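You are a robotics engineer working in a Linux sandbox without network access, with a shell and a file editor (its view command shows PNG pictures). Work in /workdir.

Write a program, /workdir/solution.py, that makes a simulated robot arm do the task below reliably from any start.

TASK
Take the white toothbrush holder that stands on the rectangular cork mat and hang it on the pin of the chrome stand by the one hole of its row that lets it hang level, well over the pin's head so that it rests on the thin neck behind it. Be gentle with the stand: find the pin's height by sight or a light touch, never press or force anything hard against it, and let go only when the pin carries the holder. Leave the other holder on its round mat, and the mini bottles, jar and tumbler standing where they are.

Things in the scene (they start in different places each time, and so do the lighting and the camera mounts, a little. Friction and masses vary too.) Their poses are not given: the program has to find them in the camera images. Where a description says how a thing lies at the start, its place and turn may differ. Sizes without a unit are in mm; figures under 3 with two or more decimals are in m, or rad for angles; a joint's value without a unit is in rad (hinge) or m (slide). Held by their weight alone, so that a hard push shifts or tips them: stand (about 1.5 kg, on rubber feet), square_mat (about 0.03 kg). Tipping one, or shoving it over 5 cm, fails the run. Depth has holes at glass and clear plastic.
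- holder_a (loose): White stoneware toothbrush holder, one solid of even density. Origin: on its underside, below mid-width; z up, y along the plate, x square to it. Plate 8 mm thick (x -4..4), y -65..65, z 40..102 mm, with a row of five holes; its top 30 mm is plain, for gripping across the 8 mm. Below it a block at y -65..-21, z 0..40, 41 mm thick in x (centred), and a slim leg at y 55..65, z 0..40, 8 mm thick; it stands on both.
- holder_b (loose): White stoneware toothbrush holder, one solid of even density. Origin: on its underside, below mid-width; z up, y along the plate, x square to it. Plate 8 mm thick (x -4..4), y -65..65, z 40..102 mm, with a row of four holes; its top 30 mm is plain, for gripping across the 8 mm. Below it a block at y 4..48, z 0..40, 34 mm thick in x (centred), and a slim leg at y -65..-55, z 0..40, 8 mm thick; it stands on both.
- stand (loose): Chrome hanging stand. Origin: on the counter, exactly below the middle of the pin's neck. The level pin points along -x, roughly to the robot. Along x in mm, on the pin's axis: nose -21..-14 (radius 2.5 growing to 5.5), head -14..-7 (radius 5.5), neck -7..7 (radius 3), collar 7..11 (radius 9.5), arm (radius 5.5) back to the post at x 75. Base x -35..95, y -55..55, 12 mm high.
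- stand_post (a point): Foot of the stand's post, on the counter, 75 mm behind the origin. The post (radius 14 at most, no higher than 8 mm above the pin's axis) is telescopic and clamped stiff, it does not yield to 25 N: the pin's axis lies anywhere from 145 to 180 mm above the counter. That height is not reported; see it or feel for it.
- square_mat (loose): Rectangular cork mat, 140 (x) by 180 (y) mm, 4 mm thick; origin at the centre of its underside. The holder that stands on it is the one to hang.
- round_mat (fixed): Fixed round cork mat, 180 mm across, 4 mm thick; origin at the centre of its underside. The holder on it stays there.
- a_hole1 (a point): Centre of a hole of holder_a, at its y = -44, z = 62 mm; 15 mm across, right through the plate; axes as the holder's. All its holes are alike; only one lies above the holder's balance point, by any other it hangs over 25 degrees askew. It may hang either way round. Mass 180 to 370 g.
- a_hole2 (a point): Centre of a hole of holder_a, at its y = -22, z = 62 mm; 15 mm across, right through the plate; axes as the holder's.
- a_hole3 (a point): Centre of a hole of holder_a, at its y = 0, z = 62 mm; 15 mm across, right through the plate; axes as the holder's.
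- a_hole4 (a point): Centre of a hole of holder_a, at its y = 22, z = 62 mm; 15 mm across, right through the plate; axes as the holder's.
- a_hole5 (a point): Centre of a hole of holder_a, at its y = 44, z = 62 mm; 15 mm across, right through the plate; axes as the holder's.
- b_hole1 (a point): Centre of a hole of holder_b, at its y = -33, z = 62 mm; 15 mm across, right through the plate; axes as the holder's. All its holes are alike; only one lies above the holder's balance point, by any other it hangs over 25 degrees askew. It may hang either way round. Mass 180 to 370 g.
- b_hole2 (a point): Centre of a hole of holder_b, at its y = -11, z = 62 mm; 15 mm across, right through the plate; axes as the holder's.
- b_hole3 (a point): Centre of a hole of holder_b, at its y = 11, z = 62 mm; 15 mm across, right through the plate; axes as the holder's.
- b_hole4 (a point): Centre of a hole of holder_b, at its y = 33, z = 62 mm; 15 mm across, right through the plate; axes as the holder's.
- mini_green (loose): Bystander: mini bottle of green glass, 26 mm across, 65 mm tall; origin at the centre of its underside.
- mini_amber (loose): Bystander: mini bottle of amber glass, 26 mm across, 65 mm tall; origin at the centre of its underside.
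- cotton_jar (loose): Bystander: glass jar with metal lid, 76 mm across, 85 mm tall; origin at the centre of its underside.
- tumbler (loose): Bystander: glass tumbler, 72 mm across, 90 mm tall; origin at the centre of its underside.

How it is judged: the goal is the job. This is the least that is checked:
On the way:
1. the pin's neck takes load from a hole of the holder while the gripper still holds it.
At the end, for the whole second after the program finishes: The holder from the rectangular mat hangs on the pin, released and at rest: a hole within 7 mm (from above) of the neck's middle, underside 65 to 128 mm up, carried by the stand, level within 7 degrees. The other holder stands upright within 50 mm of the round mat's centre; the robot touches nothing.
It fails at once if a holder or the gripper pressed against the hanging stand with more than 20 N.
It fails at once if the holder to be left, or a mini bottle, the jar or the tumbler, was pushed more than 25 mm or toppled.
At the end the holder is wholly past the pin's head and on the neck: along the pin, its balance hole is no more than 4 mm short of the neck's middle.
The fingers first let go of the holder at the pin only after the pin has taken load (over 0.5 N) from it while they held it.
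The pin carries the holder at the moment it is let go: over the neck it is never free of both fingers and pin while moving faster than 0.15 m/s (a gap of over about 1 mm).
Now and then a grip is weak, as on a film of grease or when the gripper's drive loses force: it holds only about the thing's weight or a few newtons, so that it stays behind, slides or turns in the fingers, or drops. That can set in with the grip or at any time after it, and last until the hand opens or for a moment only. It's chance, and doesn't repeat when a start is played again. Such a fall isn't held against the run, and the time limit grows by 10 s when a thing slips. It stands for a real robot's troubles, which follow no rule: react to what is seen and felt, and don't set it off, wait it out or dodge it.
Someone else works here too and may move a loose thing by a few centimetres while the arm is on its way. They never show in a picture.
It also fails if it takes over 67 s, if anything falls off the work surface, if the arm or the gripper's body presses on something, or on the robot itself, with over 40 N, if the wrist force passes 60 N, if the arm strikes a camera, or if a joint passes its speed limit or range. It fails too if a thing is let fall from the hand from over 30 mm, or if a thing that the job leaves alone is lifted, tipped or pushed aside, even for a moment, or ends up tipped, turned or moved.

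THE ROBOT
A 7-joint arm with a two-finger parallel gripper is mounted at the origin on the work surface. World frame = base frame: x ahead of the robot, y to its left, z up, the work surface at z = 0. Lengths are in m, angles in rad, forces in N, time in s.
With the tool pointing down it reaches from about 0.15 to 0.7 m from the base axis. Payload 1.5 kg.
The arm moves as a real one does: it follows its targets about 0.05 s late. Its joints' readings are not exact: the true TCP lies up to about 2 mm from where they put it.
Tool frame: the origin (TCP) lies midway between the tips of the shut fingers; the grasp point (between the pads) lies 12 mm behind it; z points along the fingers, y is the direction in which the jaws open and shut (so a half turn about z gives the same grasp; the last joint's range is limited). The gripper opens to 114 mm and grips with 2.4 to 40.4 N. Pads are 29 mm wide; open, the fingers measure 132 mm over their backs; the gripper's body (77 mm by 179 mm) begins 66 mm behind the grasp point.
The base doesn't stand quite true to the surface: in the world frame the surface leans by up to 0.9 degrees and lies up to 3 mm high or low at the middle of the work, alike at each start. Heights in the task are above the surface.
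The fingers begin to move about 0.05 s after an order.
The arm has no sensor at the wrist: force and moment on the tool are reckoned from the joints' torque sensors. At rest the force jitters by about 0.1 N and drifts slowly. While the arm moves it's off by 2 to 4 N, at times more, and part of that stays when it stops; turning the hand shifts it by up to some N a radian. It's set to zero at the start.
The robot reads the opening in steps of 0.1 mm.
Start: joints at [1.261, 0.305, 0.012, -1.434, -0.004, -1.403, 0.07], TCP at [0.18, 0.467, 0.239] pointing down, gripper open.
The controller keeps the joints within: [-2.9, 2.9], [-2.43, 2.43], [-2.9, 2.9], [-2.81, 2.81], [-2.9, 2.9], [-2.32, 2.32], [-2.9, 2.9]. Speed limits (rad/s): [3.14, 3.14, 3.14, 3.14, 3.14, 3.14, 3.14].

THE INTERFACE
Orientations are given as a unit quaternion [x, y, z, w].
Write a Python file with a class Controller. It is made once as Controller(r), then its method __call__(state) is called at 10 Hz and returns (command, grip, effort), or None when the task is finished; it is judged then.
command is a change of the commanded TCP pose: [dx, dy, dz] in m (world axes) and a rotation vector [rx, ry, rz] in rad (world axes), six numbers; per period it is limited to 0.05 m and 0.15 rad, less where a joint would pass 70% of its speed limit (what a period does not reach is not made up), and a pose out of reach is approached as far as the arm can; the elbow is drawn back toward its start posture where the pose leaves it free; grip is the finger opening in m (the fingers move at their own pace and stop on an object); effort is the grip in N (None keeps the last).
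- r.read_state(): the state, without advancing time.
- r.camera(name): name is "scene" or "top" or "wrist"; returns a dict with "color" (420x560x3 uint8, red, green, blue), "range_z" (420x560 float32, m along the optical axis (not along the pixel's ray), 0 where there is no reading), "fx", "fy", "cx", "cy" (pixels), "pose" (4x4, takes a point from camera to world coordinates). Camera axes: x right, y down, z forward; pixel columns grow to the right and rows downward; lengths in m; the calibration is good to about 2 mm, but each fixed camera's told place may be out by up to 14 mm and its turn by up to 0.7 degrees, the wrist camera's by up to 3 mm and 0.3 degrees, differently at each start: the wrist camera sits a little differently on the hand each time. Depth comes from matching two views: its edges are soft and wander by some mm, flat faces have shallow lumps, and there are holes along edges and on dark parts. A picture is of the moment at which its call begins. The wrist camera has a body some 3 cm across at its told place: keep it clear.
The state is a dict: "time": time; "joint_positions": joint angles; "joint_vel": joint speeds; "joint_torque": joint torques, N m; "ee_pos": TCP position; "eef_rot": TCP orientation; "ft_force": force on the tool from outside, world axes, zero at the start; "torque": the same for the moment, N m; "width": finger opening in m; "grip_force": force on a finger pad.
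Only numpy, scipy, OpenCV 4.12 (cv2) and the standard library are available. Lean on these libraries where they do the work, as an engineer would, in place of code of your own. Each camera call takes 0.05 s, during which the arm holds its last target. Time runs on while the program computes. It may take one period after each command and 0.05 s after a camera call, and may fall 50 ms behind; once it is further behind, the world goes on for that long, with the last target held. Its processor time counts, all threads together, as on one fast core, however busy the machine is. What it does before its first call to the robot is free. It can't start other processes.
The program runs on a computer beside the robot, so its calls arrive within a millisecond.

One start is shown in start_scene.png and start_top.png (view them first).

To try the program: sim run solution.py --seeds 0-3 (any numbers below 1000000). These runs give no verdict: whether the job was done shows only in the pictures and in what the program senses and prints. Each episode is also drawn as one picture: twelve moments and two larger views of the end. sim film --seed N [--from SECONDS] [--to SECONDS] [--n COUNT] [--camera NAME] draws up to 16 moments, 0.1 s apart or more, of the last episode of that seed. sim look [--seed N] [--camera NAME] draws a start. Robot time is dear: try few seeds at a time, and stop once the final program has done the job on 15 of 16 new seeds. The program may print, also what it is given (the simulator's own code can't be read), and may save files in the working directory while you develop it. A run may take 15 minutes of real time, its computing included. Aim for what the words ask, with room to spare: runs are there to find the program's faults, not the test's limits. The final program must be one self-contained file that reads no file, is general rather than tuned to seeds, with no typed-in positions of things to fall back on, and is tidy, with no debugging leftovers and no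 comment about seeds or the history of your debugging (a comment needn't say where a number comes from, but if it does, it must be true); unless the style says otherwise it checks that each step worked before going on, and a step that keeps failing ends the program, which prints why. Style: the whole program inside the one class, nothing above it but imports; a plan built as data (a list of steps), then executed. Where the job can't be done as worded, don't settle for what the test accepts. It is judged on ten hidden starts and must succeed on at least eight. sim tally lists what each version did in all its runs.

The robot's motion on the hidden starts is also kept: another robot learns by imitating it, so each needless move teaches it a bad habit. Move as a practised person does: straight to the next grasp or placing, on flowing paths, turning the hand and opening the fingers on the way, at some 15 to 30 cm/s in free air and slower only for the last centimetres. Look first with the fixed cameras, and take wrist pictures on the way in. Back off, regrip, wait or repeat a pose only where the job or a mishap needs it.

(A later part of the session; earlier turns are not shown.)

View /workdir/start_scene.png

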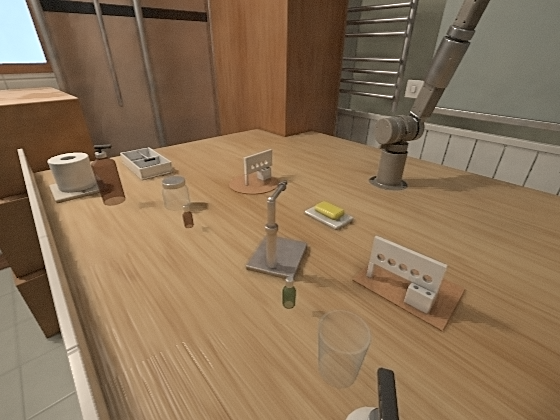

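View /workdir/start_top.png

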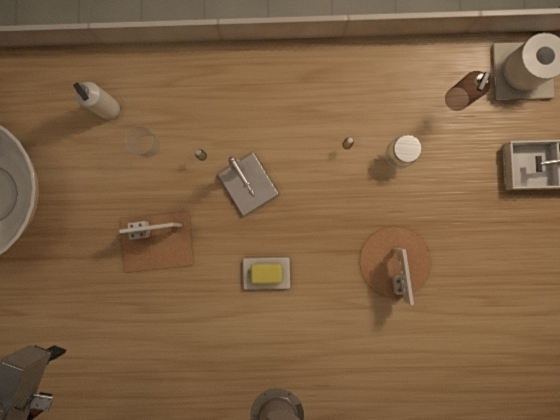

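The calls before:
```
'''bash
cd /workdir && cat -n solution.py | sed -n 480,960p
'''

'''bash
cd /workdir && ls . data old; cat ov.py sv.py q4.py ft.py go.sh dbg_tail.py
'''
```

```text
   480	            waited = waited + 1 if free < 1e-4 else 0
   481	            if waited > 10:
   482	                raise self.Failed("the wrist camera does not find its mark")
   483	
   484	            # Slow down in good time for bends and for the end.
   485	            ahead = path.knots >= u
   486	            bends = np.sqrt(path.limit[ahead] ** 2 + 0.8 * np.abs(path.arc[ahead] - done)).min()
   487	            speed = min(bends, np.sqrt(0.6 * free), end_speed + 2.2 * free)
   488	            stride = min(cruise * self.PERIOD - closing * astray / 2, stride + 0.005,
   489	                         max(speed * self.cycle, stride - 0.008, 0.002), path.stride)
   490	            stride = min(max(stride, 0), free)
   491	            remaining = path.arc[-1] - done - stride
   492	            u = np.interp(done + stride, path.arc, path.knots)
   493	            yield self._drive(self._shifted(path.pose_at(u), (1 - closing) * offset))
   494	            if remaining < 1e-4 and astray < 0.002:
   495	                return
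   496	
   497	    def _path(self, start, points, goal, turn):
   498	        """A spline's poses and arc lengths, and the speeds that its bends and turn allow."""
   499	        degree, knots = min(2, len(points) - 1), np.linspace(0, 1, 200)
   500	        joints = np.pad(np.linspace(0, 1, len(points) - degree + 1), degree, mode="edge")
   501	        curve = BSpline(joints, np.array(points), degree)
   502	        arc = np.r_[0, (np.linalg.norm(np.diff(curve(knots), axis=0), axis=1) + 1e-6).cumsum()]
   503	        heading = np.gradient(curve(knots), arc, axis=0)
   504	        bend = np.linalg.norm(np.gradient(heading, arc, axis=0), axis=1)
   505	        spin = self._difference(goal, start)[3:]
   506	
   507	        def pose_at(u):
   508	            share = np.interp(np.interp(u, knots, arc) / arc[-1], turn, (0, 1))
   509	            pose = self._pose(rotvec=spin * share ** 2 * (3 - 2 * share)) @ start
   510	            pose[:3, 3] = curve(u)
   511	            return pose
   512	
   513	        stride = 0.075 * arc[-1] * (turn[1] - turn[0]) / max(np.linalg.norm(spin), 1e-6)
   514	        return SimpleNamespace(pose_at=pose_at, knots=knots, arc=arc, stride=stride,
   515	                               limit=np.sqrt(0.7 / np.clip(bend, 0.1, 200)))
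   516	
   517	    # ------------------------------------------------------------------ geometry
   518	
   519	    @staticmethod
   520	    def _pose(position=(0, 0, 0), rotvec=(0, 0, 0)):
   521	        pose = np.eye(4)
   522	        pose[:3, :3] = Rotation.from_rotvec(rotvec).as_matrix()
   523	        pose[:3, 3] = position
   524	        return pose
   525	
   526	    @staticmethod
   527	    def _apply(pose, points):
   528	        return np.asarray(points) @ pose[:3, :3].T + pose[:3, 3]
   529	
   530	    @staticmethod
   531	    def _unapply(pose, points):
   532	        return (np.asarray(points) - pose[:3, 3]) @ pose[:3, :3]
   533	
   534	    @staticmethod
   535	    def _yaw(pose):
   536	        return np.arctan2(pose[1, 0], pose[0, 0])
   537	
   538	    @staticmethod
   539	    def _difference(to, start):
   540	        """The move from one pose to another: shift and rotation vector, in world axes."""
   541	        turn = Rotation.from_matrix(to[:3, :3] @ start[:3, :3].T)
   542	        return np.r_[to[:3, 3] - start[:3, 3], turn.as_rotvec()]
   543	
   544	    def _shifted(self, pose, change):
   545	        moved = self._pose(rotvec=change[3:]) @ pose
   546	        moved[:3, 3] = pose[:3, 3] + change[:3]
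   547	        return moved
   548	
   549	    def _level_pose(self, position, yaw):
   550	        """A pose square to the counter."""
   551	        return self._pose(position, np.cross((0, 0, 1), self.up)) @ self._pose(rotvec=(0, 0, yaw))
   552	
   553	    # -------------------------------------------------------------------- models
   554	
   555	    def _holder_model(self, block, leg, holes):
   556	        boxes = np.array([self.PLATE, block, leg])
   557	        centres, halves = boxes.mean(1), (boxes[:, 1] - boxes[:, 0]) / 2
   558	        bore = np.pi * self.HOLE_RADIUS ** 2 * 2 * halves[0, 0]
   559	        balance = np.average(np.r_[centres[:, 1], holes],
   560	                             weights=np.r_[8 * halves.prod(1), [-bore] * len(holes)])
   561	        hole = np.array([0, min(holes, key=lambda y: abs(y - balance)), self.HOLE_Z])
   562	
   563	        def distance(points):
   564	            q = np.abs(points[:, None] - centres) - halves
   565	            return (np.linalg.norm(np.maximum(q, 0), axis=2) + np.minimum(q.max(2), 0)).min(1)
   566	
   567	        def misfit(points):
   568	            """Signed distance to the top faces of plate and block, where depth is good."""
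   569	            beside = np.maximum(np.abs(points[:, None, :2] - centres[:2, :2]) - halves[:2, :2], 0)
   570	            above = points[:, 2:] - boxes[:2, 1, 2]
   571	            gaps = np.copysign(np.hypot(np.linalg.norm(beside, axis=2), above), above)
   572	            return gaps[np.arange(len(points)), np.abs(gaps).argmin(1)]
   573	
   574	        # The outline of the plate's top face, as points with tangents.
   575	        (x0, y0, _), (x1, y1, z) = self.PLATE
   576	        ends = [(x, y, z) for y in (y0, y1) for x in np.linspace(x0, x1, 19)[3:-3]]
   577	        sides = [(x, y, z) for x in (x0, x1) for y in np.linspace(y0, y1, 35)[1:-1]]
   578	        outline = np.array(ends + sides), np.repeat(np.eye(3)[:2], (len(ends), len(sides)), 0)
   579	        return SimpleNamespace(distance=distance, misfit=misfit, edges=lambda eye: outline,
   580	                               hole=hole, boxes=boxes)
   581	
   582	    def _pin_distance(self, points):
   583	        flat = np.c_[points[:, 0], np.hypot(points[:, 1], points[:, 2])]
   584	        along = np.diff(self.PIN, axis=0)
   585	        offset = flat[:, None] - self.PIN[:-1]
   586	        share = np.clip((offset * along).sum(2) / (along ** 2).sum(1), 0, 1)
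   587	        gap = np.linalg.norm(offset - share[..., None] * along, axis=2).min(1)
   588	        inside = flat[:, 1] < np.interp(flat[:, 0], *self.PIN.T, left=0)
   589	        return np.where(inside, -gap, gap)
   590	
   591	    def _pin_edges(self, eye):
   592	        """The pin's silhouette as seen from eye, as points with tangents."""
   593	        x = np.r_[-13:-7:1.0, -5:4:1.5, 8:11:1.0, 17:62:2.0] / 1000
   594	        radius = np.tile(np.interp(x, *self.PIN.T), 2)
   595	        side = np.repeat((1, -1), len(x))
   596	        angle = np.arctan2(eye[2], eye[1]) + side * np.arccos(radius / np.hypot(*eye[1:]))
   597	        points = np.c_[np.tile(x, 2), radius * np.cos(angle), radius * np.sin(angle)]
   598	        return points, np.tile((1.0, 0, 0), (len(points), 1))
   599	
   600	    # -------------------------------------------------------------------- vision
   601	
   602	    def _look(self, name):
   603	        """Takes a picture and adds world points and their heights over the counter."""
   604	        state = self.r.read_state()
   605	        tool = self._tool(state)
   606	        view = SimpleNamespace(**self.r.camera(name), tool=tool)
   607	        self.cycle = self.PERIOD + self.PICTURE_TIME
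   608	        z = view.range_z
   609	        rows, cols = np.indices(z.shape, np.float32)
   610	        local = cv2.merge([(cols - view.cx) / view.fx * z, (rows - view.cy) / view.fy * z, z])
   611	        view.points = cv2.transform(local, view.pose[:3])
   612	        view.valid = (z > 0) & (np.hypot(view.points[..., 0], view.points[..., 1]) < self.REACH)
   613	
   614	        low = view.points[::6, ::6][view.valid[::6, ::6]]
   615	        low = low[np.abs(low[:, 2]) < 0.04]
   616	        terms, keep = np.c_[low[:, :2], np.ones(len(low))], np.ones(len(low), bool)
   617	        for _ in range(5):
   618	            view.plane = np.linalg.lstsq(terms[keep], low[keep, 2], rcond=None)[0]
   619	            error = np.abs(low[:, 2] - terms @ view.plane)
   620	            keep = error <= 3 * np.median(error)
   621	        view.height = view.points @ np.float32([*-view.plane[:2], 1]) - view.plane[2]
   622	
   623	        view.hidden = np.zeros(z.shape, bool)
   624	        if name == "wrist":
   625	            self.counter = view.plane
   626	            view.in_tool = cv2.transform(view.points, np.linalg.inv(tool)[:3])
   627	            x, y, down = cv2.split(view.in_tool)
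   628	            beyond_pads = abs(y) - state["width"] / 2
   629	            fingers = ((down < 0.003) & (abs(x) < 0.018)
   630	                       & (beyond_pads > -0.008) & (beyond_pads < 0.016 - down / 2))
   631	            hand = (z > 0) & (fingers | (down < -0.05))
   632	            view.hidden = self._grow(hand, 5)
   633	            view.valid &= ~view.hidden
   634	        return view
   635	
   636	    @staticmethod
   637	    def _coordinates(view, frame):
   638	        """Three images: each pixel's x, y and z in a frame."""
   639	        return cv2.split(cv2.transform(view.points, np.linalg.inv(frame)[:3]))
   640	
   641	    @staticmethod
   642	    def _grow(mask, pixels):
   643	        return cv2.dilate(mask.astype(np.uint8), np.ones((2 * pixels + 1,) * 2, np.uint8)) > 0
   644	
   645	    @staticmethod
   646	    def _thin(points, count):
   647	        return points[np.linspace(0, len(points) - 1, min(count, len(points))).astype(int)]
   648	
   649	    @staticmethod
   650	    def _sample(image, pixels, how=cv2.INTER_LINEAR):
   651	        return cv2.remap(image, pixels.astype(np.float32), None, how,
   652	                         borderMode=cv2.BORDER_REPLICATE)
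   653	
   654	    @staticmethod
   655	    def _raised(plane, xy, height):
   656	        """World points at a height over the counter's plane."""
   657	        z = xy @ plane[:2] + plane[2] + height
   658	        return np.concatenate([xy, np.asarray(z)[..., None]], -1)
   659	
   660	    def _project(self, view, points):
   661	        local = self._unapply(view.pose, points)
   662	        return local[..., :2] / local[..., 2:] * (view.fx, view.fy) + (view.cx, view.cy)
   663	
   664	    def _bars(self, view, mask, bridge):
   665	        """The blobs of a mask, each with its extent along and across its long axis."""
   666	        count, labels = cv2.connectedComponents(self._grow(mask, bridge).astype(np.uint8))
   667	        labels, points, heights = labels[mask], view.points[mask], view.height[mask]
   668	        bars = []
   669	        for label in range(1, count):
   670	            blob = points[labels == label].astype(float)
   671	            if len(blob) < 30:
   672	                continue
   673	            axes = np.linalg.eigh(np.cov(blob[:, :2].T))[1].T[::-1]
   674	            low, high = np.percentile(blob[:, :2] @ axes.T, (1, 99), axis=0)
   675	            bars.append(SimpleNamespace(
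   676	                points=blob, centre=(low + high) / 2 @ axes, axis=axes[0],
   677	                length=(high - low)[0], width=(high - low)[1],
   678	                top=np.percentile(heights[labels == label], 85)))
   679	        return bars
   680	
   681	    @staticmethod
   682	    def _rectangle(size):
   683	        t, one = np.linspace(-0.85, 0.85, 12), np.ones(12)
   684	        unit = np.r_[np.c_[one, t], np.c_[-one, t], np.c_[t, one], np.c_[t, -one]]
   685	        return unit * size / 2, np.trunc(unit)
   686	
   687	    @staticmethod
   688	    def _circle(radius):
   689	        angle = np.linspace(0, 2 * np.pi, 48, endpoint=False)
   690	        normals = np.c_[np.cos(angle), np.sin(angle)]
   691	        return radius * normals, normals
   692	
   693	    def _match_outline(self, view, shape, near, height, yaws):
   694	        """Where a flat shape's outline best follows a change of colour: score, centre, yaw."""
   695	        cell, search, half, cap = 0.002, 32, 96, 0.04
   696	        ticks = np.arange(-half, half + 1) * cell
   697	        grid = np.stack(np.meshgrid(ticks, ticks, indexing="ij"), -1) + near
   698	        pixels = self._project(view, self._raised(view.plane, grid, height))
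   699	        log = np.log(self._sample(view.color, pixels).astype(np.float32) + 8)
   700	        tint = cv2.GaussianBlur(np.dstack([log.mean(2) / 4, np.diff(log, axis=2)]), (0, 0), 0.8)
   701	        windows = np.lib.stride_tricks.sliding_window_view(tint, (2 * search + 1,) * 2, (0, 1))
   702	        points, normals = shape
   703	        best = (0, near, 0)
   704	        for yaw in yaws:
   705	            turn = self._pose(rotvec=(0, 0, yaw))[:2, :2]
   706	            inner, outer = (np.rint((points + step * normals) @ turn.T / cell).astype(int)
   707	                            + half - search for step in (-0.003, 0.003))
   708	            change = np.clip(windows[tuple(inner.T)] - windows[tuple(outer.T)], -cap, cap)
   709	            score = np.linalg.norm(change.mean(0), axis=0) / cap
   710	            if score.max() > best[0]:
   711	                index = np.unravel_index(score.argmax(), score.shape)
   712	                best = (score.max(), near + (np.array(index) - search) * cell, yaw)
   713	        return best
   714	
   715	    def _best_blob(self, slices, rate, enough):
   716	        """The best rating of any blob, from the first (view, height) slice with a good one."""
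   717	        for view, level in slices:
   718	            ratings = map(rate, self._bars(view, view.valid & (view.height > level), 3))
   719	            best = max(filter(None, ratings), key=lambda rating: rating[0], default=None)
   720	            if best and best[0] > enough:
   721	                return best
   722	        return None
   723	
   724	    def _find_stand(self, top, scene):
   725	        """The pin's rough pose: place and turn from the stand's base, height from the side."""
   726	        low, high = self.PIN_HEIGHTS
   727	
   728	        def rate(bar):
   729	            if not (low - 0.03 < bar.top < high + 0.02 and bar.length < 0.16 and bar.width < 0.05):
   730	                return None
   731	            yaws = np.arctan2(*bar.centre[::-1]) + np.arange(-0.8, 0.8, 0.04)
   732	            return self._match_outline(top, self._rectangle(self.BASE_SIZE), bar.centre,
   733	                                       self.BASE_TOP, yaws)
   734	
   735	        best = self._best_blob([(top, 0.055), (top, 0.115), (scene, 0.125)], rate, 0.9)
   736	        if best is None:
   737	            raise self.Failed("the stand is not seen")
   738	        base = self._level_pose(self._raised(top.plane, best[1], 0), best[2])
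   739	        x, y, _ = self._coordinates(scene, base)
   740	        arm = scene.height[scene.valid & (abs(x) < 0.08) & (abs(y) < 0.04)
   741	                           & (scene.height > low - 0.01) & (scene.height < high + 0.015)]
   742	        height = np.percentile(arm, 95) - 0.004 if len(arm) > 20 else (low + high) / 2
   743	        return base @ self._pose((-self.BASE_CENTRE_X, 0, np.clip(height, low, high)))
   744	
   745	    def _find_holder(self, top, scene):
   746	        """The rough pose of the holder whose mat is a rectangle rather than a circle."""
   747	        def rate(bar):
   748	            if not (0.09 < bar.length < 0.16 and bar.width < 0.045 and bar.top < 0.115):
   749	                return None
   750	            square, circle = (
   751	                self._match_outline(top, shape, bar.centre, self.MAT_TOP, yaws)[0]
   752	                for shape, yaws in ((self._rectangle(self.MAT_SIZE), np.arange(0, np.pi, 0.07)),
   753	                                    (self._circle(self.MAT_RADIUS), [0])))
   754	            return square - circle, bar
   755	
   756	        best = self._best_blob([(top, 0.055), (top, 0.075), (scene, 0.09)], rate, 0)
   757	        if best is None:
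   758	            raise self.Failed("no holder is seen on a rectangular mat")
   759	        bar = best[1]
   760	        return self._level_pose(self._raised(top.plane, bar.centre, self.MAT_TOP),
   761	                                np.arctan2(-bar.axis[0], bar.axis[1]))
   762	
   763	    def _map_room(self, top):
   764	        """For each pixel of the top view, the distance to the nearest thing in the way."""
   765	        raised = cv2.blur(np.where(top.valid, top.height, 0), (5, 5)) > 0.008
   766	        own = np.linalg.norm(top.points[..., :2] - self.holder[:2, 3], axis=2) < 0.085
   767	        glass = ~self._grow(top.range_z > 0, 2)
   768	        free = ~((raised & ~self._grow(own & top.valid, 2)) | glass)
   769	        pixels = cv2.distanceTransform(free.astype(np.uint8), cv2.DIST_L2, 3)
   770	        return pixels * top.pose[2, 3] / top.fx
   771	
   772	    def _find_edges(self, view, model, pose):
   773	        """Pairs the model's visible edge points with the nearest colour edges."""
   774	        eye = self._unapply(pose, view.pose[:3, 3])
   775	        points, tangents = model.edges(eye)
   776	        world = self._apply(pose, points)
   777	        pixels = self._project(view, world)
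   778	        along = self._project(view, self._apply(pose, points + 1e-4 * tangents)) - pixels
   779	        normals = along[:, ::-1] * (1, -1) / np.linalg.norm(along, axis=1, keepdims=True)
   780	
   781	        offsets = np.arange(-5, 5.1, 0.25)
   782	        lines = pixels[:, None] + offsets[:, None] * normals[:, None]
   783	        colour = self._sample(cv2.GaussianBlur(view.color.astype(np.float32), (0, 0), 0.7), lines)
   784	        slope = np.linalg.norm(colour[:, 4:] - colour[:, :-4], axis=2)
   785	        peak = (slope * np.exp(-(offsets[2:-2] / 4) ** 2)).argmax(1)
   786	        index = np.arange(len(points))
   787	
   788	        depth = self._unapply(view.pose, world)[:, 2]
   789	        seen = self._sample(view.range_z, pixels[None], cv2.INTER_NEAREST)[0]
   790	        usable = (slope[index, peak] > 5) & (peak > 0) & (peak < slope.shape[1] - 1)
   791	        usable &= ((pixels > 5) & (pixels < np.array(view.range_z.shape[::-1]) - 6)).all(1)
   792	        usable &= self._sample(view.hidden.astype(np.uint8), pixels[None])[0] == 0
   793	        usable &= (seen == 0) | (seen > depth - 0.012)
   794	        for share in (0.02, 0.05, 0.1, 0.2):
   795	            usable &= model.distance(points + share * (eye - points)) > -0.0002
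   796	        normals = normals * depth[:, None] / view.fx
   797	        return points[usable], lines[index, peak + 2][usable], normals[usable]
   798	
   799	    def _fit(self, view, model, pose, points, freedom, use_edges=False):
   800	        """Refines a pose. freedom: how far (m, rad) it may readily move in each own axis."""
   801	        freedom = np.array(freedom)
   802	        free = freedom > 0
   803	        edges = self._find_edges(view, model, pose) if use_edges else None
   804	
   805	        def moved(x):
   806	            change = np.zeros(6)
   807	            change[free] = x * freedom[free]
   808	            return pose @ self._pose(change[:3], change[3:])
   809	
   810	        def residuals(x):
   811	            trial = moved(x)
   812	            parts = [x, model.misfit(self._unapply(trial, points)) / 0.001]
   813	            if edges:
   814	                anchors, pixels, normals = edges
   815	                miss = self._project(view, self._apply(trial, anchors)) - pixels
   816	                parts.append((miss * normals).sum(1) / 0.0003)
   817	            return np.concatenate(parts)
   818	
   819	        return moved(least_squares(residuals, np.zeros(free.sum()), loss="soft_l1",
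   820	                                   ftol=1e-3, max_nfev=12).x)
   821	
   822	    def _agreement(self, model, pose, points):
   823	        """The share of the points that lie on the model."""
   824	        return np.mean(np.abs(model.distance(self._unapply(pose, points))) < 0.002)
   825	
   826	    def _smooth(self, view):
   827	        """Pixels well away from jumps and folds in depth, where it can be trusted."""
   828	        z = cv2.medianBlur(view.range_z, 3)
   829	        spread = cv2.morphologyEx(z, cv2.MORPH_GRADIENT, np.ones((5, 5), np.uint8))
   830	        return spread < 0.005
   831	
   832	    def _fit_holder(self, view, kind, pose, mask, freedom):
   833	        """The holder's refined pose, or None if the masked points do not bear it out."""
   834	        points = self._thin(view.points[mask & self._smooth(view)], 300)
   835	        close = points[np.abs(kind.misfit(self._unapply(pose, points))) < 0.004]
   836	        if len(close) < 60:
   837	            return None
   838	        for _ in range(2):
   839	            pose = self._fit(view, kind, pose, close, freedom, use_edges=True)
   840	        return pose if self._agreement(kind, pose, points) > 0.75 else None
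   841	
   842	    def _in_the_open(self, view, point):
   843	        """Whether a point is seen clear of the hand and of the picture's border."""
   844	        blind = np.pad(view.hidden[1:-1, 1:-1], 1, constant_values=True)
   845	        pixel = self._project(view, point)[None, None]
   846	        return not self._sample(self._grow(blind, 10).astype(np.uint8), pixel)[0, 0]
   847	
   848	    def _see_holder(self, view, near, radius):
   849	        """Kind and pose of the holder standing near a place, or None."""
   850	        top, whole = self.PLATE_TOP + self.MAT_TOP / 2, 0.124
   851	        bars = [bar for bar in self._bars(view, view.valid & (abs(view.height - top) < 0.008), 2)
   852	                if bar.width < 0.016 and (0.05 if self.kind else whole) < bar.length < 0.14
   853	                and np.linalg.norm(bar.centre - near) < radius]
   854	        if not bars:
   855	            return None
   856	        bar = max(bars, key=lambda bar: bar.length)
   857	        base = np.median(bar.points[:, 2]) - self.PLATE_TOP
   858	        middle = self._level_pose((*bar.centre, base), np.arctan2(-bar.axis[0], bar.axis[1]))
   859	        x, y, z = self._coordinates(view, middle)
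   860	        mask = view.valid & (abs(x) < 0.026) & (abs(y) < 0.135 - bar.length / 2) & (z > 0.015)
   861	        block = self._thin(view.points[mask & (abs(x) > 0.008) & (abs(z - 0.04) < 0.005)], 200)
   862	        if len(block) < 60:
   863	            return None
   864	
   865	        # One end of the plate may be hidden; the block tells the kind and the way round.
   866	        kinds, shift = self.kinds, 0
   867	        if bar.length < whole:
   868	            ends = [y for y in (-bar.length / 2, bar.length / 2)
   869	                    if self._in_the_open(view, self._apply(middle, (0, y, self.PLATE_TOP)))]
   870	            if len(ends) != 1:
   871	                return None
   872	            kinds, shift = [self.kind], ends[0] - np.copysign(0.064, ends[0])
   873	        guesses = [(kind, middle @ self._pose((0, shift, 0), (0, 0, turn)))
   874	                   for kind in kinds for turn in (0, np.pi)]
   875	        misfits = [np.abs(kind.misfit(self._unapply(pose, block))).mean() for kind, pose in guesses]
   876	        best, second = np.argsort(misfits)[:2]
   877	        if misfits[second] - misfits[best] < 0.001:
   878	            return None
   879	        kind, pose = guesses[best]
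   880	        pose = self._fit_holder(view, kind, pose, mask, (0.003, 0.002, 0.003, 0.01, 0, 0.03))
   881	        if pose is None or self._agreement(kind, pose, block) < 0.75:
   882	            return None
   883	        return kind, pose
   884	
   885	    def _see_held(self, view):
   886	        """The holder's pose in the tool's frame, wherever it has slid or turned; or None."""
   887	        x, y, z = cv2.split(view.in_tool)
   888	        middle = self.held[1, 3]
   889	        strip = (view.valid & (abs(y - middle) < 0.0025) & (x > 0) & (x < 0.11)
   890	                 & (abs(z - (self.held[2, 3] - self.PLATE_TOP)) < 0.05))
   891	        profile = view.in_tool[strip & self._smooth(view)][:, ::2]
   892	        if len(profile) < 100:
   893	            return None
   894	
   895	        # The plate's top edge gives height and tilt, its end near the camera the rest.
   896	        line = cv2.fitLine(self._thin(profile, 200), cv2.DIST_WELSCH, 0.001, 1e-4, 1e-3).ravel()
   897	        along, centre = line[:2] * np.sign(line[0]), line[2:]
   898	        up = np.array([along[1], -along[0]])
   899	        profile = view.in_tool[strip][:, ::2] - centre
   900	        on_top = profile[np.abs(profile @ up) < 0.002]
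   901	        if len(on_top) < 100:
   902	            return None
   903	        end = np.percentile(on_top @ along, 99.7)
   904	        origin = centre + (end - self.PLATE[1][1]) * along - self.PLATE_TOP * up
   905	        y_axis = np.sign(self.held[0, 1]) * np.insert(along, 1, 0)
   906	        z_axis = np.insert(up, 1, 0)
   907	        held = self._pose(np.insert(origin, 1, middle))
   908	        held[:3, :3] = np.c_[np.cross(y_axis, z_axis), y_axis, z_axis]
   909	
   910	        pose = view.tool @ held
   911	        x, y, z = self._coordinates(view, pose)
   912	        mask = (view.valid & (abs(x) < 0.022) & (abs(y) < 0.075) & (z > 0.03) & (z < 0.11)
   913	                & ((abs(x) < 0.005) | (z < 0.046)))
   914	        pose = self._fit_holder(view, self.kind, pose, mask, (0.003, 0.002, 0.003, 0.05, 0, 0.005))
   915	        return None if pose is None else np.linalg.inv(view.tool) @ pose
   916	
   917	    def _see_pin(self, view):
   918	        """The pin's pose, or None."""
   919	        x, y, z = self._coordinates(view, view.tool @ self.held)
   920	        holder = view.valid & (abs(x) < 0.009) & (abs(y) < 0.07) & (z > 0.03)
   921	        view.hidden = view.hidden | self._grow(holder, 6)
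   922	        x, y, _ = self._coordinates(view, self.pin)
   923	        low, high = self.PIN_HEIGHTS
   924	        mask = (view.valid & ~view.hidden & (abs(x - 0.025) < 0.11) & (abs(y) < 0.07)
   925	                & (view.height > low - 0.005) & (view.height < high + 0.018))
   926	        if mask.sum() < 200:
   927	            return None
   928	        crest = np.percentile(view.points[mask, 2], 75)
   929	        mask &= view.points[..., 2] > crest - 0.007
   930	        bars = [bar for bar in self._bars(view, mask, 5) if bar.length > 0.01 and bar.width < 0.03]
   931	        if not bars:
   932	            return None
   933	        bar = max(bars, key=lambda bar: bar.length)
   934	        long = bar.length > 0.045
   935	        axis = bar.axis * np.sign(bar.axis @ self.pin[:2, 0]) if long else self.pin[:2, 0]
   936	        pose = self._level_pose((*bar.centre, crest - self.PIN[-1, 1]), np.arctan2(*axis[::-1]))
   937	
   938	        # Slide the model along its axis until the head and the collar fall into place.
   939	        points = self._thin(bar.points, 300)
   940	        local = self._unapply(pose, points)
   941	        local[:, 1] -= np.median(local[:, 1])
   942	        tip = local[:, 0].argmin()
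   943	        nose_seen = self._in_the_open(view, points[tip])
   944	        shifts = local[tip, 0] + np.arange(-0.008 if long else 0.018, 0.026, 0.002)
   945	        shift = min(shifts, key=lambda s: np.mean(self._pin_distance(local - (s, 0, 0)) ** 2))
   946	        points = points[local[:, 0] - shift < 0.06]
   947	        freedom = (0.003, 0.003, 0.003, 0, 0, 0.05 if long else 0)
   948	        pose = self._fit(view, self.pin_model, pose @ self._pose((shift, 0, 0)), points, freedom)
   949	        local = self._unapply(pose, points)
   950	        collar = (abs(local[:, 0] - 0.009) < 0.004) & (np.hypot(*local[:, 1:].T) > 0.008)
   951	        if not (nose_seen or (long and collar.sum() >= 8)):
   952	            return None
   953	
   954	        # Blur spoils the depth of the flanks, so the colour edges stand in for them.
   955	        core = view.points[mask & ~self._grow(cv2.medianBlur(mask.astype(np.uint8), 3) == 0, 5)]
   956	        local = self._unapply(pose, core)
   957	        core = self._thin(core[(local[:, 0] < 0.06) & (self._pin_distance(local) < 0.005)], 250)
   958	        if len(core) < 30:
   959	            return None
   960	        for _ in range(2):
```

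```text
.:
data
dbg.py
dbg_tail.py
fly.py
ft.py
go.sh
grab.py
inj.sh
inj_16.py
inj_17.py
inj_18.py
inj_19.py
inj_20.py
inj_21.py
inj_22.py
inj_23.py
inj_tail.py
old
out.txt
ov.py
pics
q.py
q2.py
q3.py
q4.py
rp.py
rp2.py
rp3.py
show.py
solution.py
start_scene.png
start_top.png
sv.py
t1.py
t2.py
t3.py
t4.py
t5.py
t6.py
t7.py
v.py

data:
f_1799219081791882980.pkl
f_1799219082678923082.pkl
f_1799219082755730461.pkl
f_1799219090389858927.pkl
r_20748075943.pkl
r_20748075943.pkl.000
r_20748075943.pkl.015
r_20748075943.pkl.030
r_20748075943.pkl.045
r_20748077735.pkl
r_20748077735.pkl.000
r_20748077735.pkl.015
r_20748077735.pkl.030
r_20748077735.pkl.045
r_20748085132.pkl
r_20748085132.pkl.000
r_20748085132.pkl.015
r_20748085132.pkl.030
r_20748085132.pkl.045
r_20748085132.pkl.060
r_20748393146.pkl
r_20748393146.pkl.000
r_20748393146.pkl.015
r_20748393146.pkl.030
r_20748393146.pkl.045
r_21167039670.pkl
r_21167039670.pkl.000
r_21167039670.pkl.015
r_21167039670.pkl.030
r_21167039670.pkl.045
s_1799221154542094558.pkl
s_1799221244023048788.pkl
s_1799221244556738481.pkl
s_1799221244626854402.pkl
s_1799221244638127349.pkl
s_1799221251280063442.pkl
s_1799221251724020763.pkl
s_1799221252143323062.pkl
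s_1799221252374866006.pkl
s_1799221258521848795.pkl
s_1799221259381001014.pkl
s_1799221259813295233.pkl
s_1799221260126902822.pkl
s_1799221265954965602.pkl
s_1799221266589082584.pkl
s_1799221266666432212.pkl
s_1799221267400364264.pkl
s_1799221273188805750.pkl
s_1799221273811820015.pkl
s_1799221273836347503.pkl
s_1799221274651375091.pkl
s_1799221280477507751.pkl
s_1799221280720274072.pkl
s_1799221281008488927.pkl
s_1799221282083600101.pkl

old:
s_1799218804562511983.pkl
s_1799218804786895582.pkl
s_1799218804795318778.pkl
s_1799218805098067625.pkl
s_1799218810607704547.pkl
s_1799218810958041755.pkl
s_1799218811086126544.pkl
s_1799218811139583659.pkl
import sys,pickle,cv2,numpy as np
from solution import Controller as C0
np.set_printoptions(precision=2,suppress=True,linewidth=200)
class R:
    def read_state(s):return s.c['st']
    def camera(s,n):return {k:s.c[k] for k in('color','range_z','fx','fy','cx','cy','pose')}
class Controller(C0):
    def _find_edges(s,view,model,pose,*a):
        o=super()._find_edges(view,model,pose,*a);s.last=(view,o,model);return o
    def _fit(s,*a,**k):
        s.lp=super()._fit(*a,**k);return s.lp
    def tile(s,w=80,h=140):
        v,(a,px,n),m=s.last;u=s._project(v,s._apply(s.lp,a));c=np.clip(((u.min(0)+u.max(0))/2).astype(int)-(w,h),0,(560-2*w,420-2*h))
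        k=3;im=cv2.resize(v.color[c[1]:c[1]+2*h,c[0]:c[0]+2*w,::-1],None,fx=k,fy=k,interpolation=cv2.INTER_CUBIC)
        for P,col in((u,(0,255,0)),(px,(0,0,255))):
            for p in P:cv2.circle(im,tuple(np.rint((p-c+.5)*k-.5).astype(int).tolist()),1,col,-1)
        return im
def load(f):
    import glob;log,pics=pickle.load(open(f,'rb'));pics=pics or sum((pickle.load(open(g,'rb')) for g in sorted(glob.glob(f+'.*'))),[]);r=R();r.c=pics[0];C=Controller(r)
    def at(c):
        r.c=c;e=c['est'];C.up,C.holder,C.held,C.pin=e['up'],e['holder'],e['held'],e['pin'];C.kind=([k for k in C.kinds if k.hole[1]==e['kind']]+[None])[0]
        return C._look(c['name'])
    return log,pics,C,at
if __name__=='__main__':
    log,pics,C,at=load(sys.argv[1]);T=[]
    for t in map(float,sys.argv[2:]):
        c=min(pics,key=lambda c:abs(c['st']['time']-t));v=at(c);h=C._see_held(v);print(c['st']['time'],h if h is None else C._apply(h,C.kind.hole)*1e3);T.append(C.tile())
    cv2.imwrite('pics/a.png',np.hstack(T))
from ov import *
import glob,time
L=[]
for f in sorted(glob.glob('data/s_*')):
    d=pickle.load(open(f,'rb'));L.append([dict(d[n],st=d['state']) for n in('top','scene')])
for f in sorted(glob.glob('data/r_*.pkl.000')):L.append(pickle.load(open(f,'rb'))[:2])
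for a,b in L:
    r=R();r.c=a;C=Controller(r);C.up=np.array([0,0,1.]);top=C._look('top');r.c=b;sc=C._look('scene');B=C._best_blob;out=[]
    def bb(sl,rate,e):
        for x in sl:
            o=B([x],rate,-9);out.append('-' if o is None else '%.2f%s'%(o[0],np.round((o[1].centre if len(o)==2 else o[1])*1e3).astype(int)))
        return B(sl,rate,e)
    C._best_blob=bb;C._find_stand(top,sc);out.append('|');C._find_holder(top,sc);print(*out)
from ov import *
import glob
d=pickle.load(open(glob.glob('data/s_*')[0],'rb'));r=R();r.c=dict(d['top'],st=d['state']);C=Controller(r);top=C._look('top');im=top.color[...,::-1].copy()
for b in C._bars(top,top.valid&(top.height>.055),3):
    print(b.centre,b.length,b.width,b.top)
    if b.top<.115 and b.length>.09:
        for sh,y,col in((C._rectangle(C.MAT_SIZE),np.arange(0,np.pi,.07),(255,0,0)),(C._circle(.09),[0],(0,255,0))):
            o=C._match_outline(top,sh,b.centre,.004,y);print(o)
            for u in C._project(top,C._raised(top.plane,sh[0]@C._pose(rotvec=(0,0,o[2]))[:2,:2].T+o[1],.004)):cv2.circle(im,tuple(np.rint(u).astype(int).tolist()),0,col)
cv2.imwrite('pics/a.png',cv2.resize(np.hstack([im,d['scene']['color'][...,::-1]]),None,fx=1.7,fy=1.7))
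from ov import *
import glob
L=[]
for f in sorted(glob.glob('old/s_*')+glob.glob('data/s_*')):
    d=pickle.load(open(f,'rb'));L.append((f[-9:],dict(d['wrist'],st=d['state'])))
for f in sorted(glob.glob('data/r_*.pkl.000')):P=pickle.load(open(f,'rb'));L.append((f,P[2]))
O=[]
for f,c in L:
    r=R();r.c=c;C=Controller(r);v=C._look('wrist');x,y,z=cv2.split(v.in_tool);w=c['st']['width']/2
    T=np.linalg.inv(v.tool)@v.pose;eye=T[:3,3]
    def hit(u,row,X):
        d=np.c_[(u-v.cx)/v.fx,(row-v.cy)/v.fy,np.ones(len(u))]@T[:3,:3].T;return eye[2]+d[:,2]*(X-eye[0])/d[:,0]
    body=(v.range_z>0)&(z<-.08)&(z>-.1)&(x>.03)
    X=np.median(x[body]);near=(v.range_z>0)&(v.range_z<.14)&(x>.033)
    near=cv2.medianBlur(near.astype(np.uint8),5)>0
    zb=np.median(hit(np.arange(560),near.argmax(0),X))
    zp=np.percentile(z[near&(v.range_z>0)&C._smooth(v)],99)
    m=(v.range_z>0)&(abs(x)<.02)&(z<-.01)&(z>-.04)&(abs(y)>w+.002)&(abs(y)<w+.008)
    Xf=np.median(x[m&(x>.008)])
    out=[]
    for sg in(-1,1):
        p=C._project(v,C._apply(v.tool,[(Xf,sg*(w+.005),0)]))[0];u=int(p[0]);g=v.color[int(p[1])-14:int(p[1])+14,u-1:u+2].astype(float).mean((1,2));k=np.argmin(np.diff(g))+.5+int(p[1])-14
        out.append(hit(np.array([u]),np.array([k]),Xf)[0])
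    O.append(np.array([X,zb,zp,Xf,*out])*1e3);print(f,O[-1])
O=np.array(O);print(O.mean(0),O.std(0));t=O[:,4:].mean(1);print((t-O[:,1]).mean(),(t-O[:,1]).std(),(t-O[:,2]).mean(),(t-O[:,2]).std())
cat solution.py dbg_tail.py > dbg.py; sim run dbg.py --seeds $1 | grep -v drawn

import pickle, time
Base = Controller
class Controller(Base):
    def __init__(s, r):
        s.log=[];s.pics=[];s.name='';s.t0=time.time_ns()
        class W:
            def read_state(w): return r.read_state()
            def camera(w,n):
                st=r.read_state();c=r.camera(n);s.pics.append(dict(c,st=st,tag=s.name,name=n,est=dict(holder=s.holder,held=s.held,pin=s.pin,up=s.up,kind=s.kind and s.kind.hole[1])));return c
        super().__init__(W())
    def __call__(s, st):
        try:
            o=super().__call__(st);f=s.commands.gi_frame;s.name=f.f_locals['name'] if f else s.name
        except Exception:
            import traceback;print(traceback.format_exc());o=None
        s.log.append(dict(st=st,tag=s.name,ref=s.reference,tool=s.tool,held=s.held,pin=s.pin,holder=s.holder,hole=s.kind and s.kind.hole,cmd=o))
        if o is None:
            f='/workdir/data/r_%d.pkl'%(s.t0//1000%10**11);print(f);pickle.dump((s.log,None),open(f,'wb'))
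            for i in range(0,len(s.pics),15): pickle.dump(s.pics[i:i+15],open(f+'.%03d'%i,'wb'))
        return o
```

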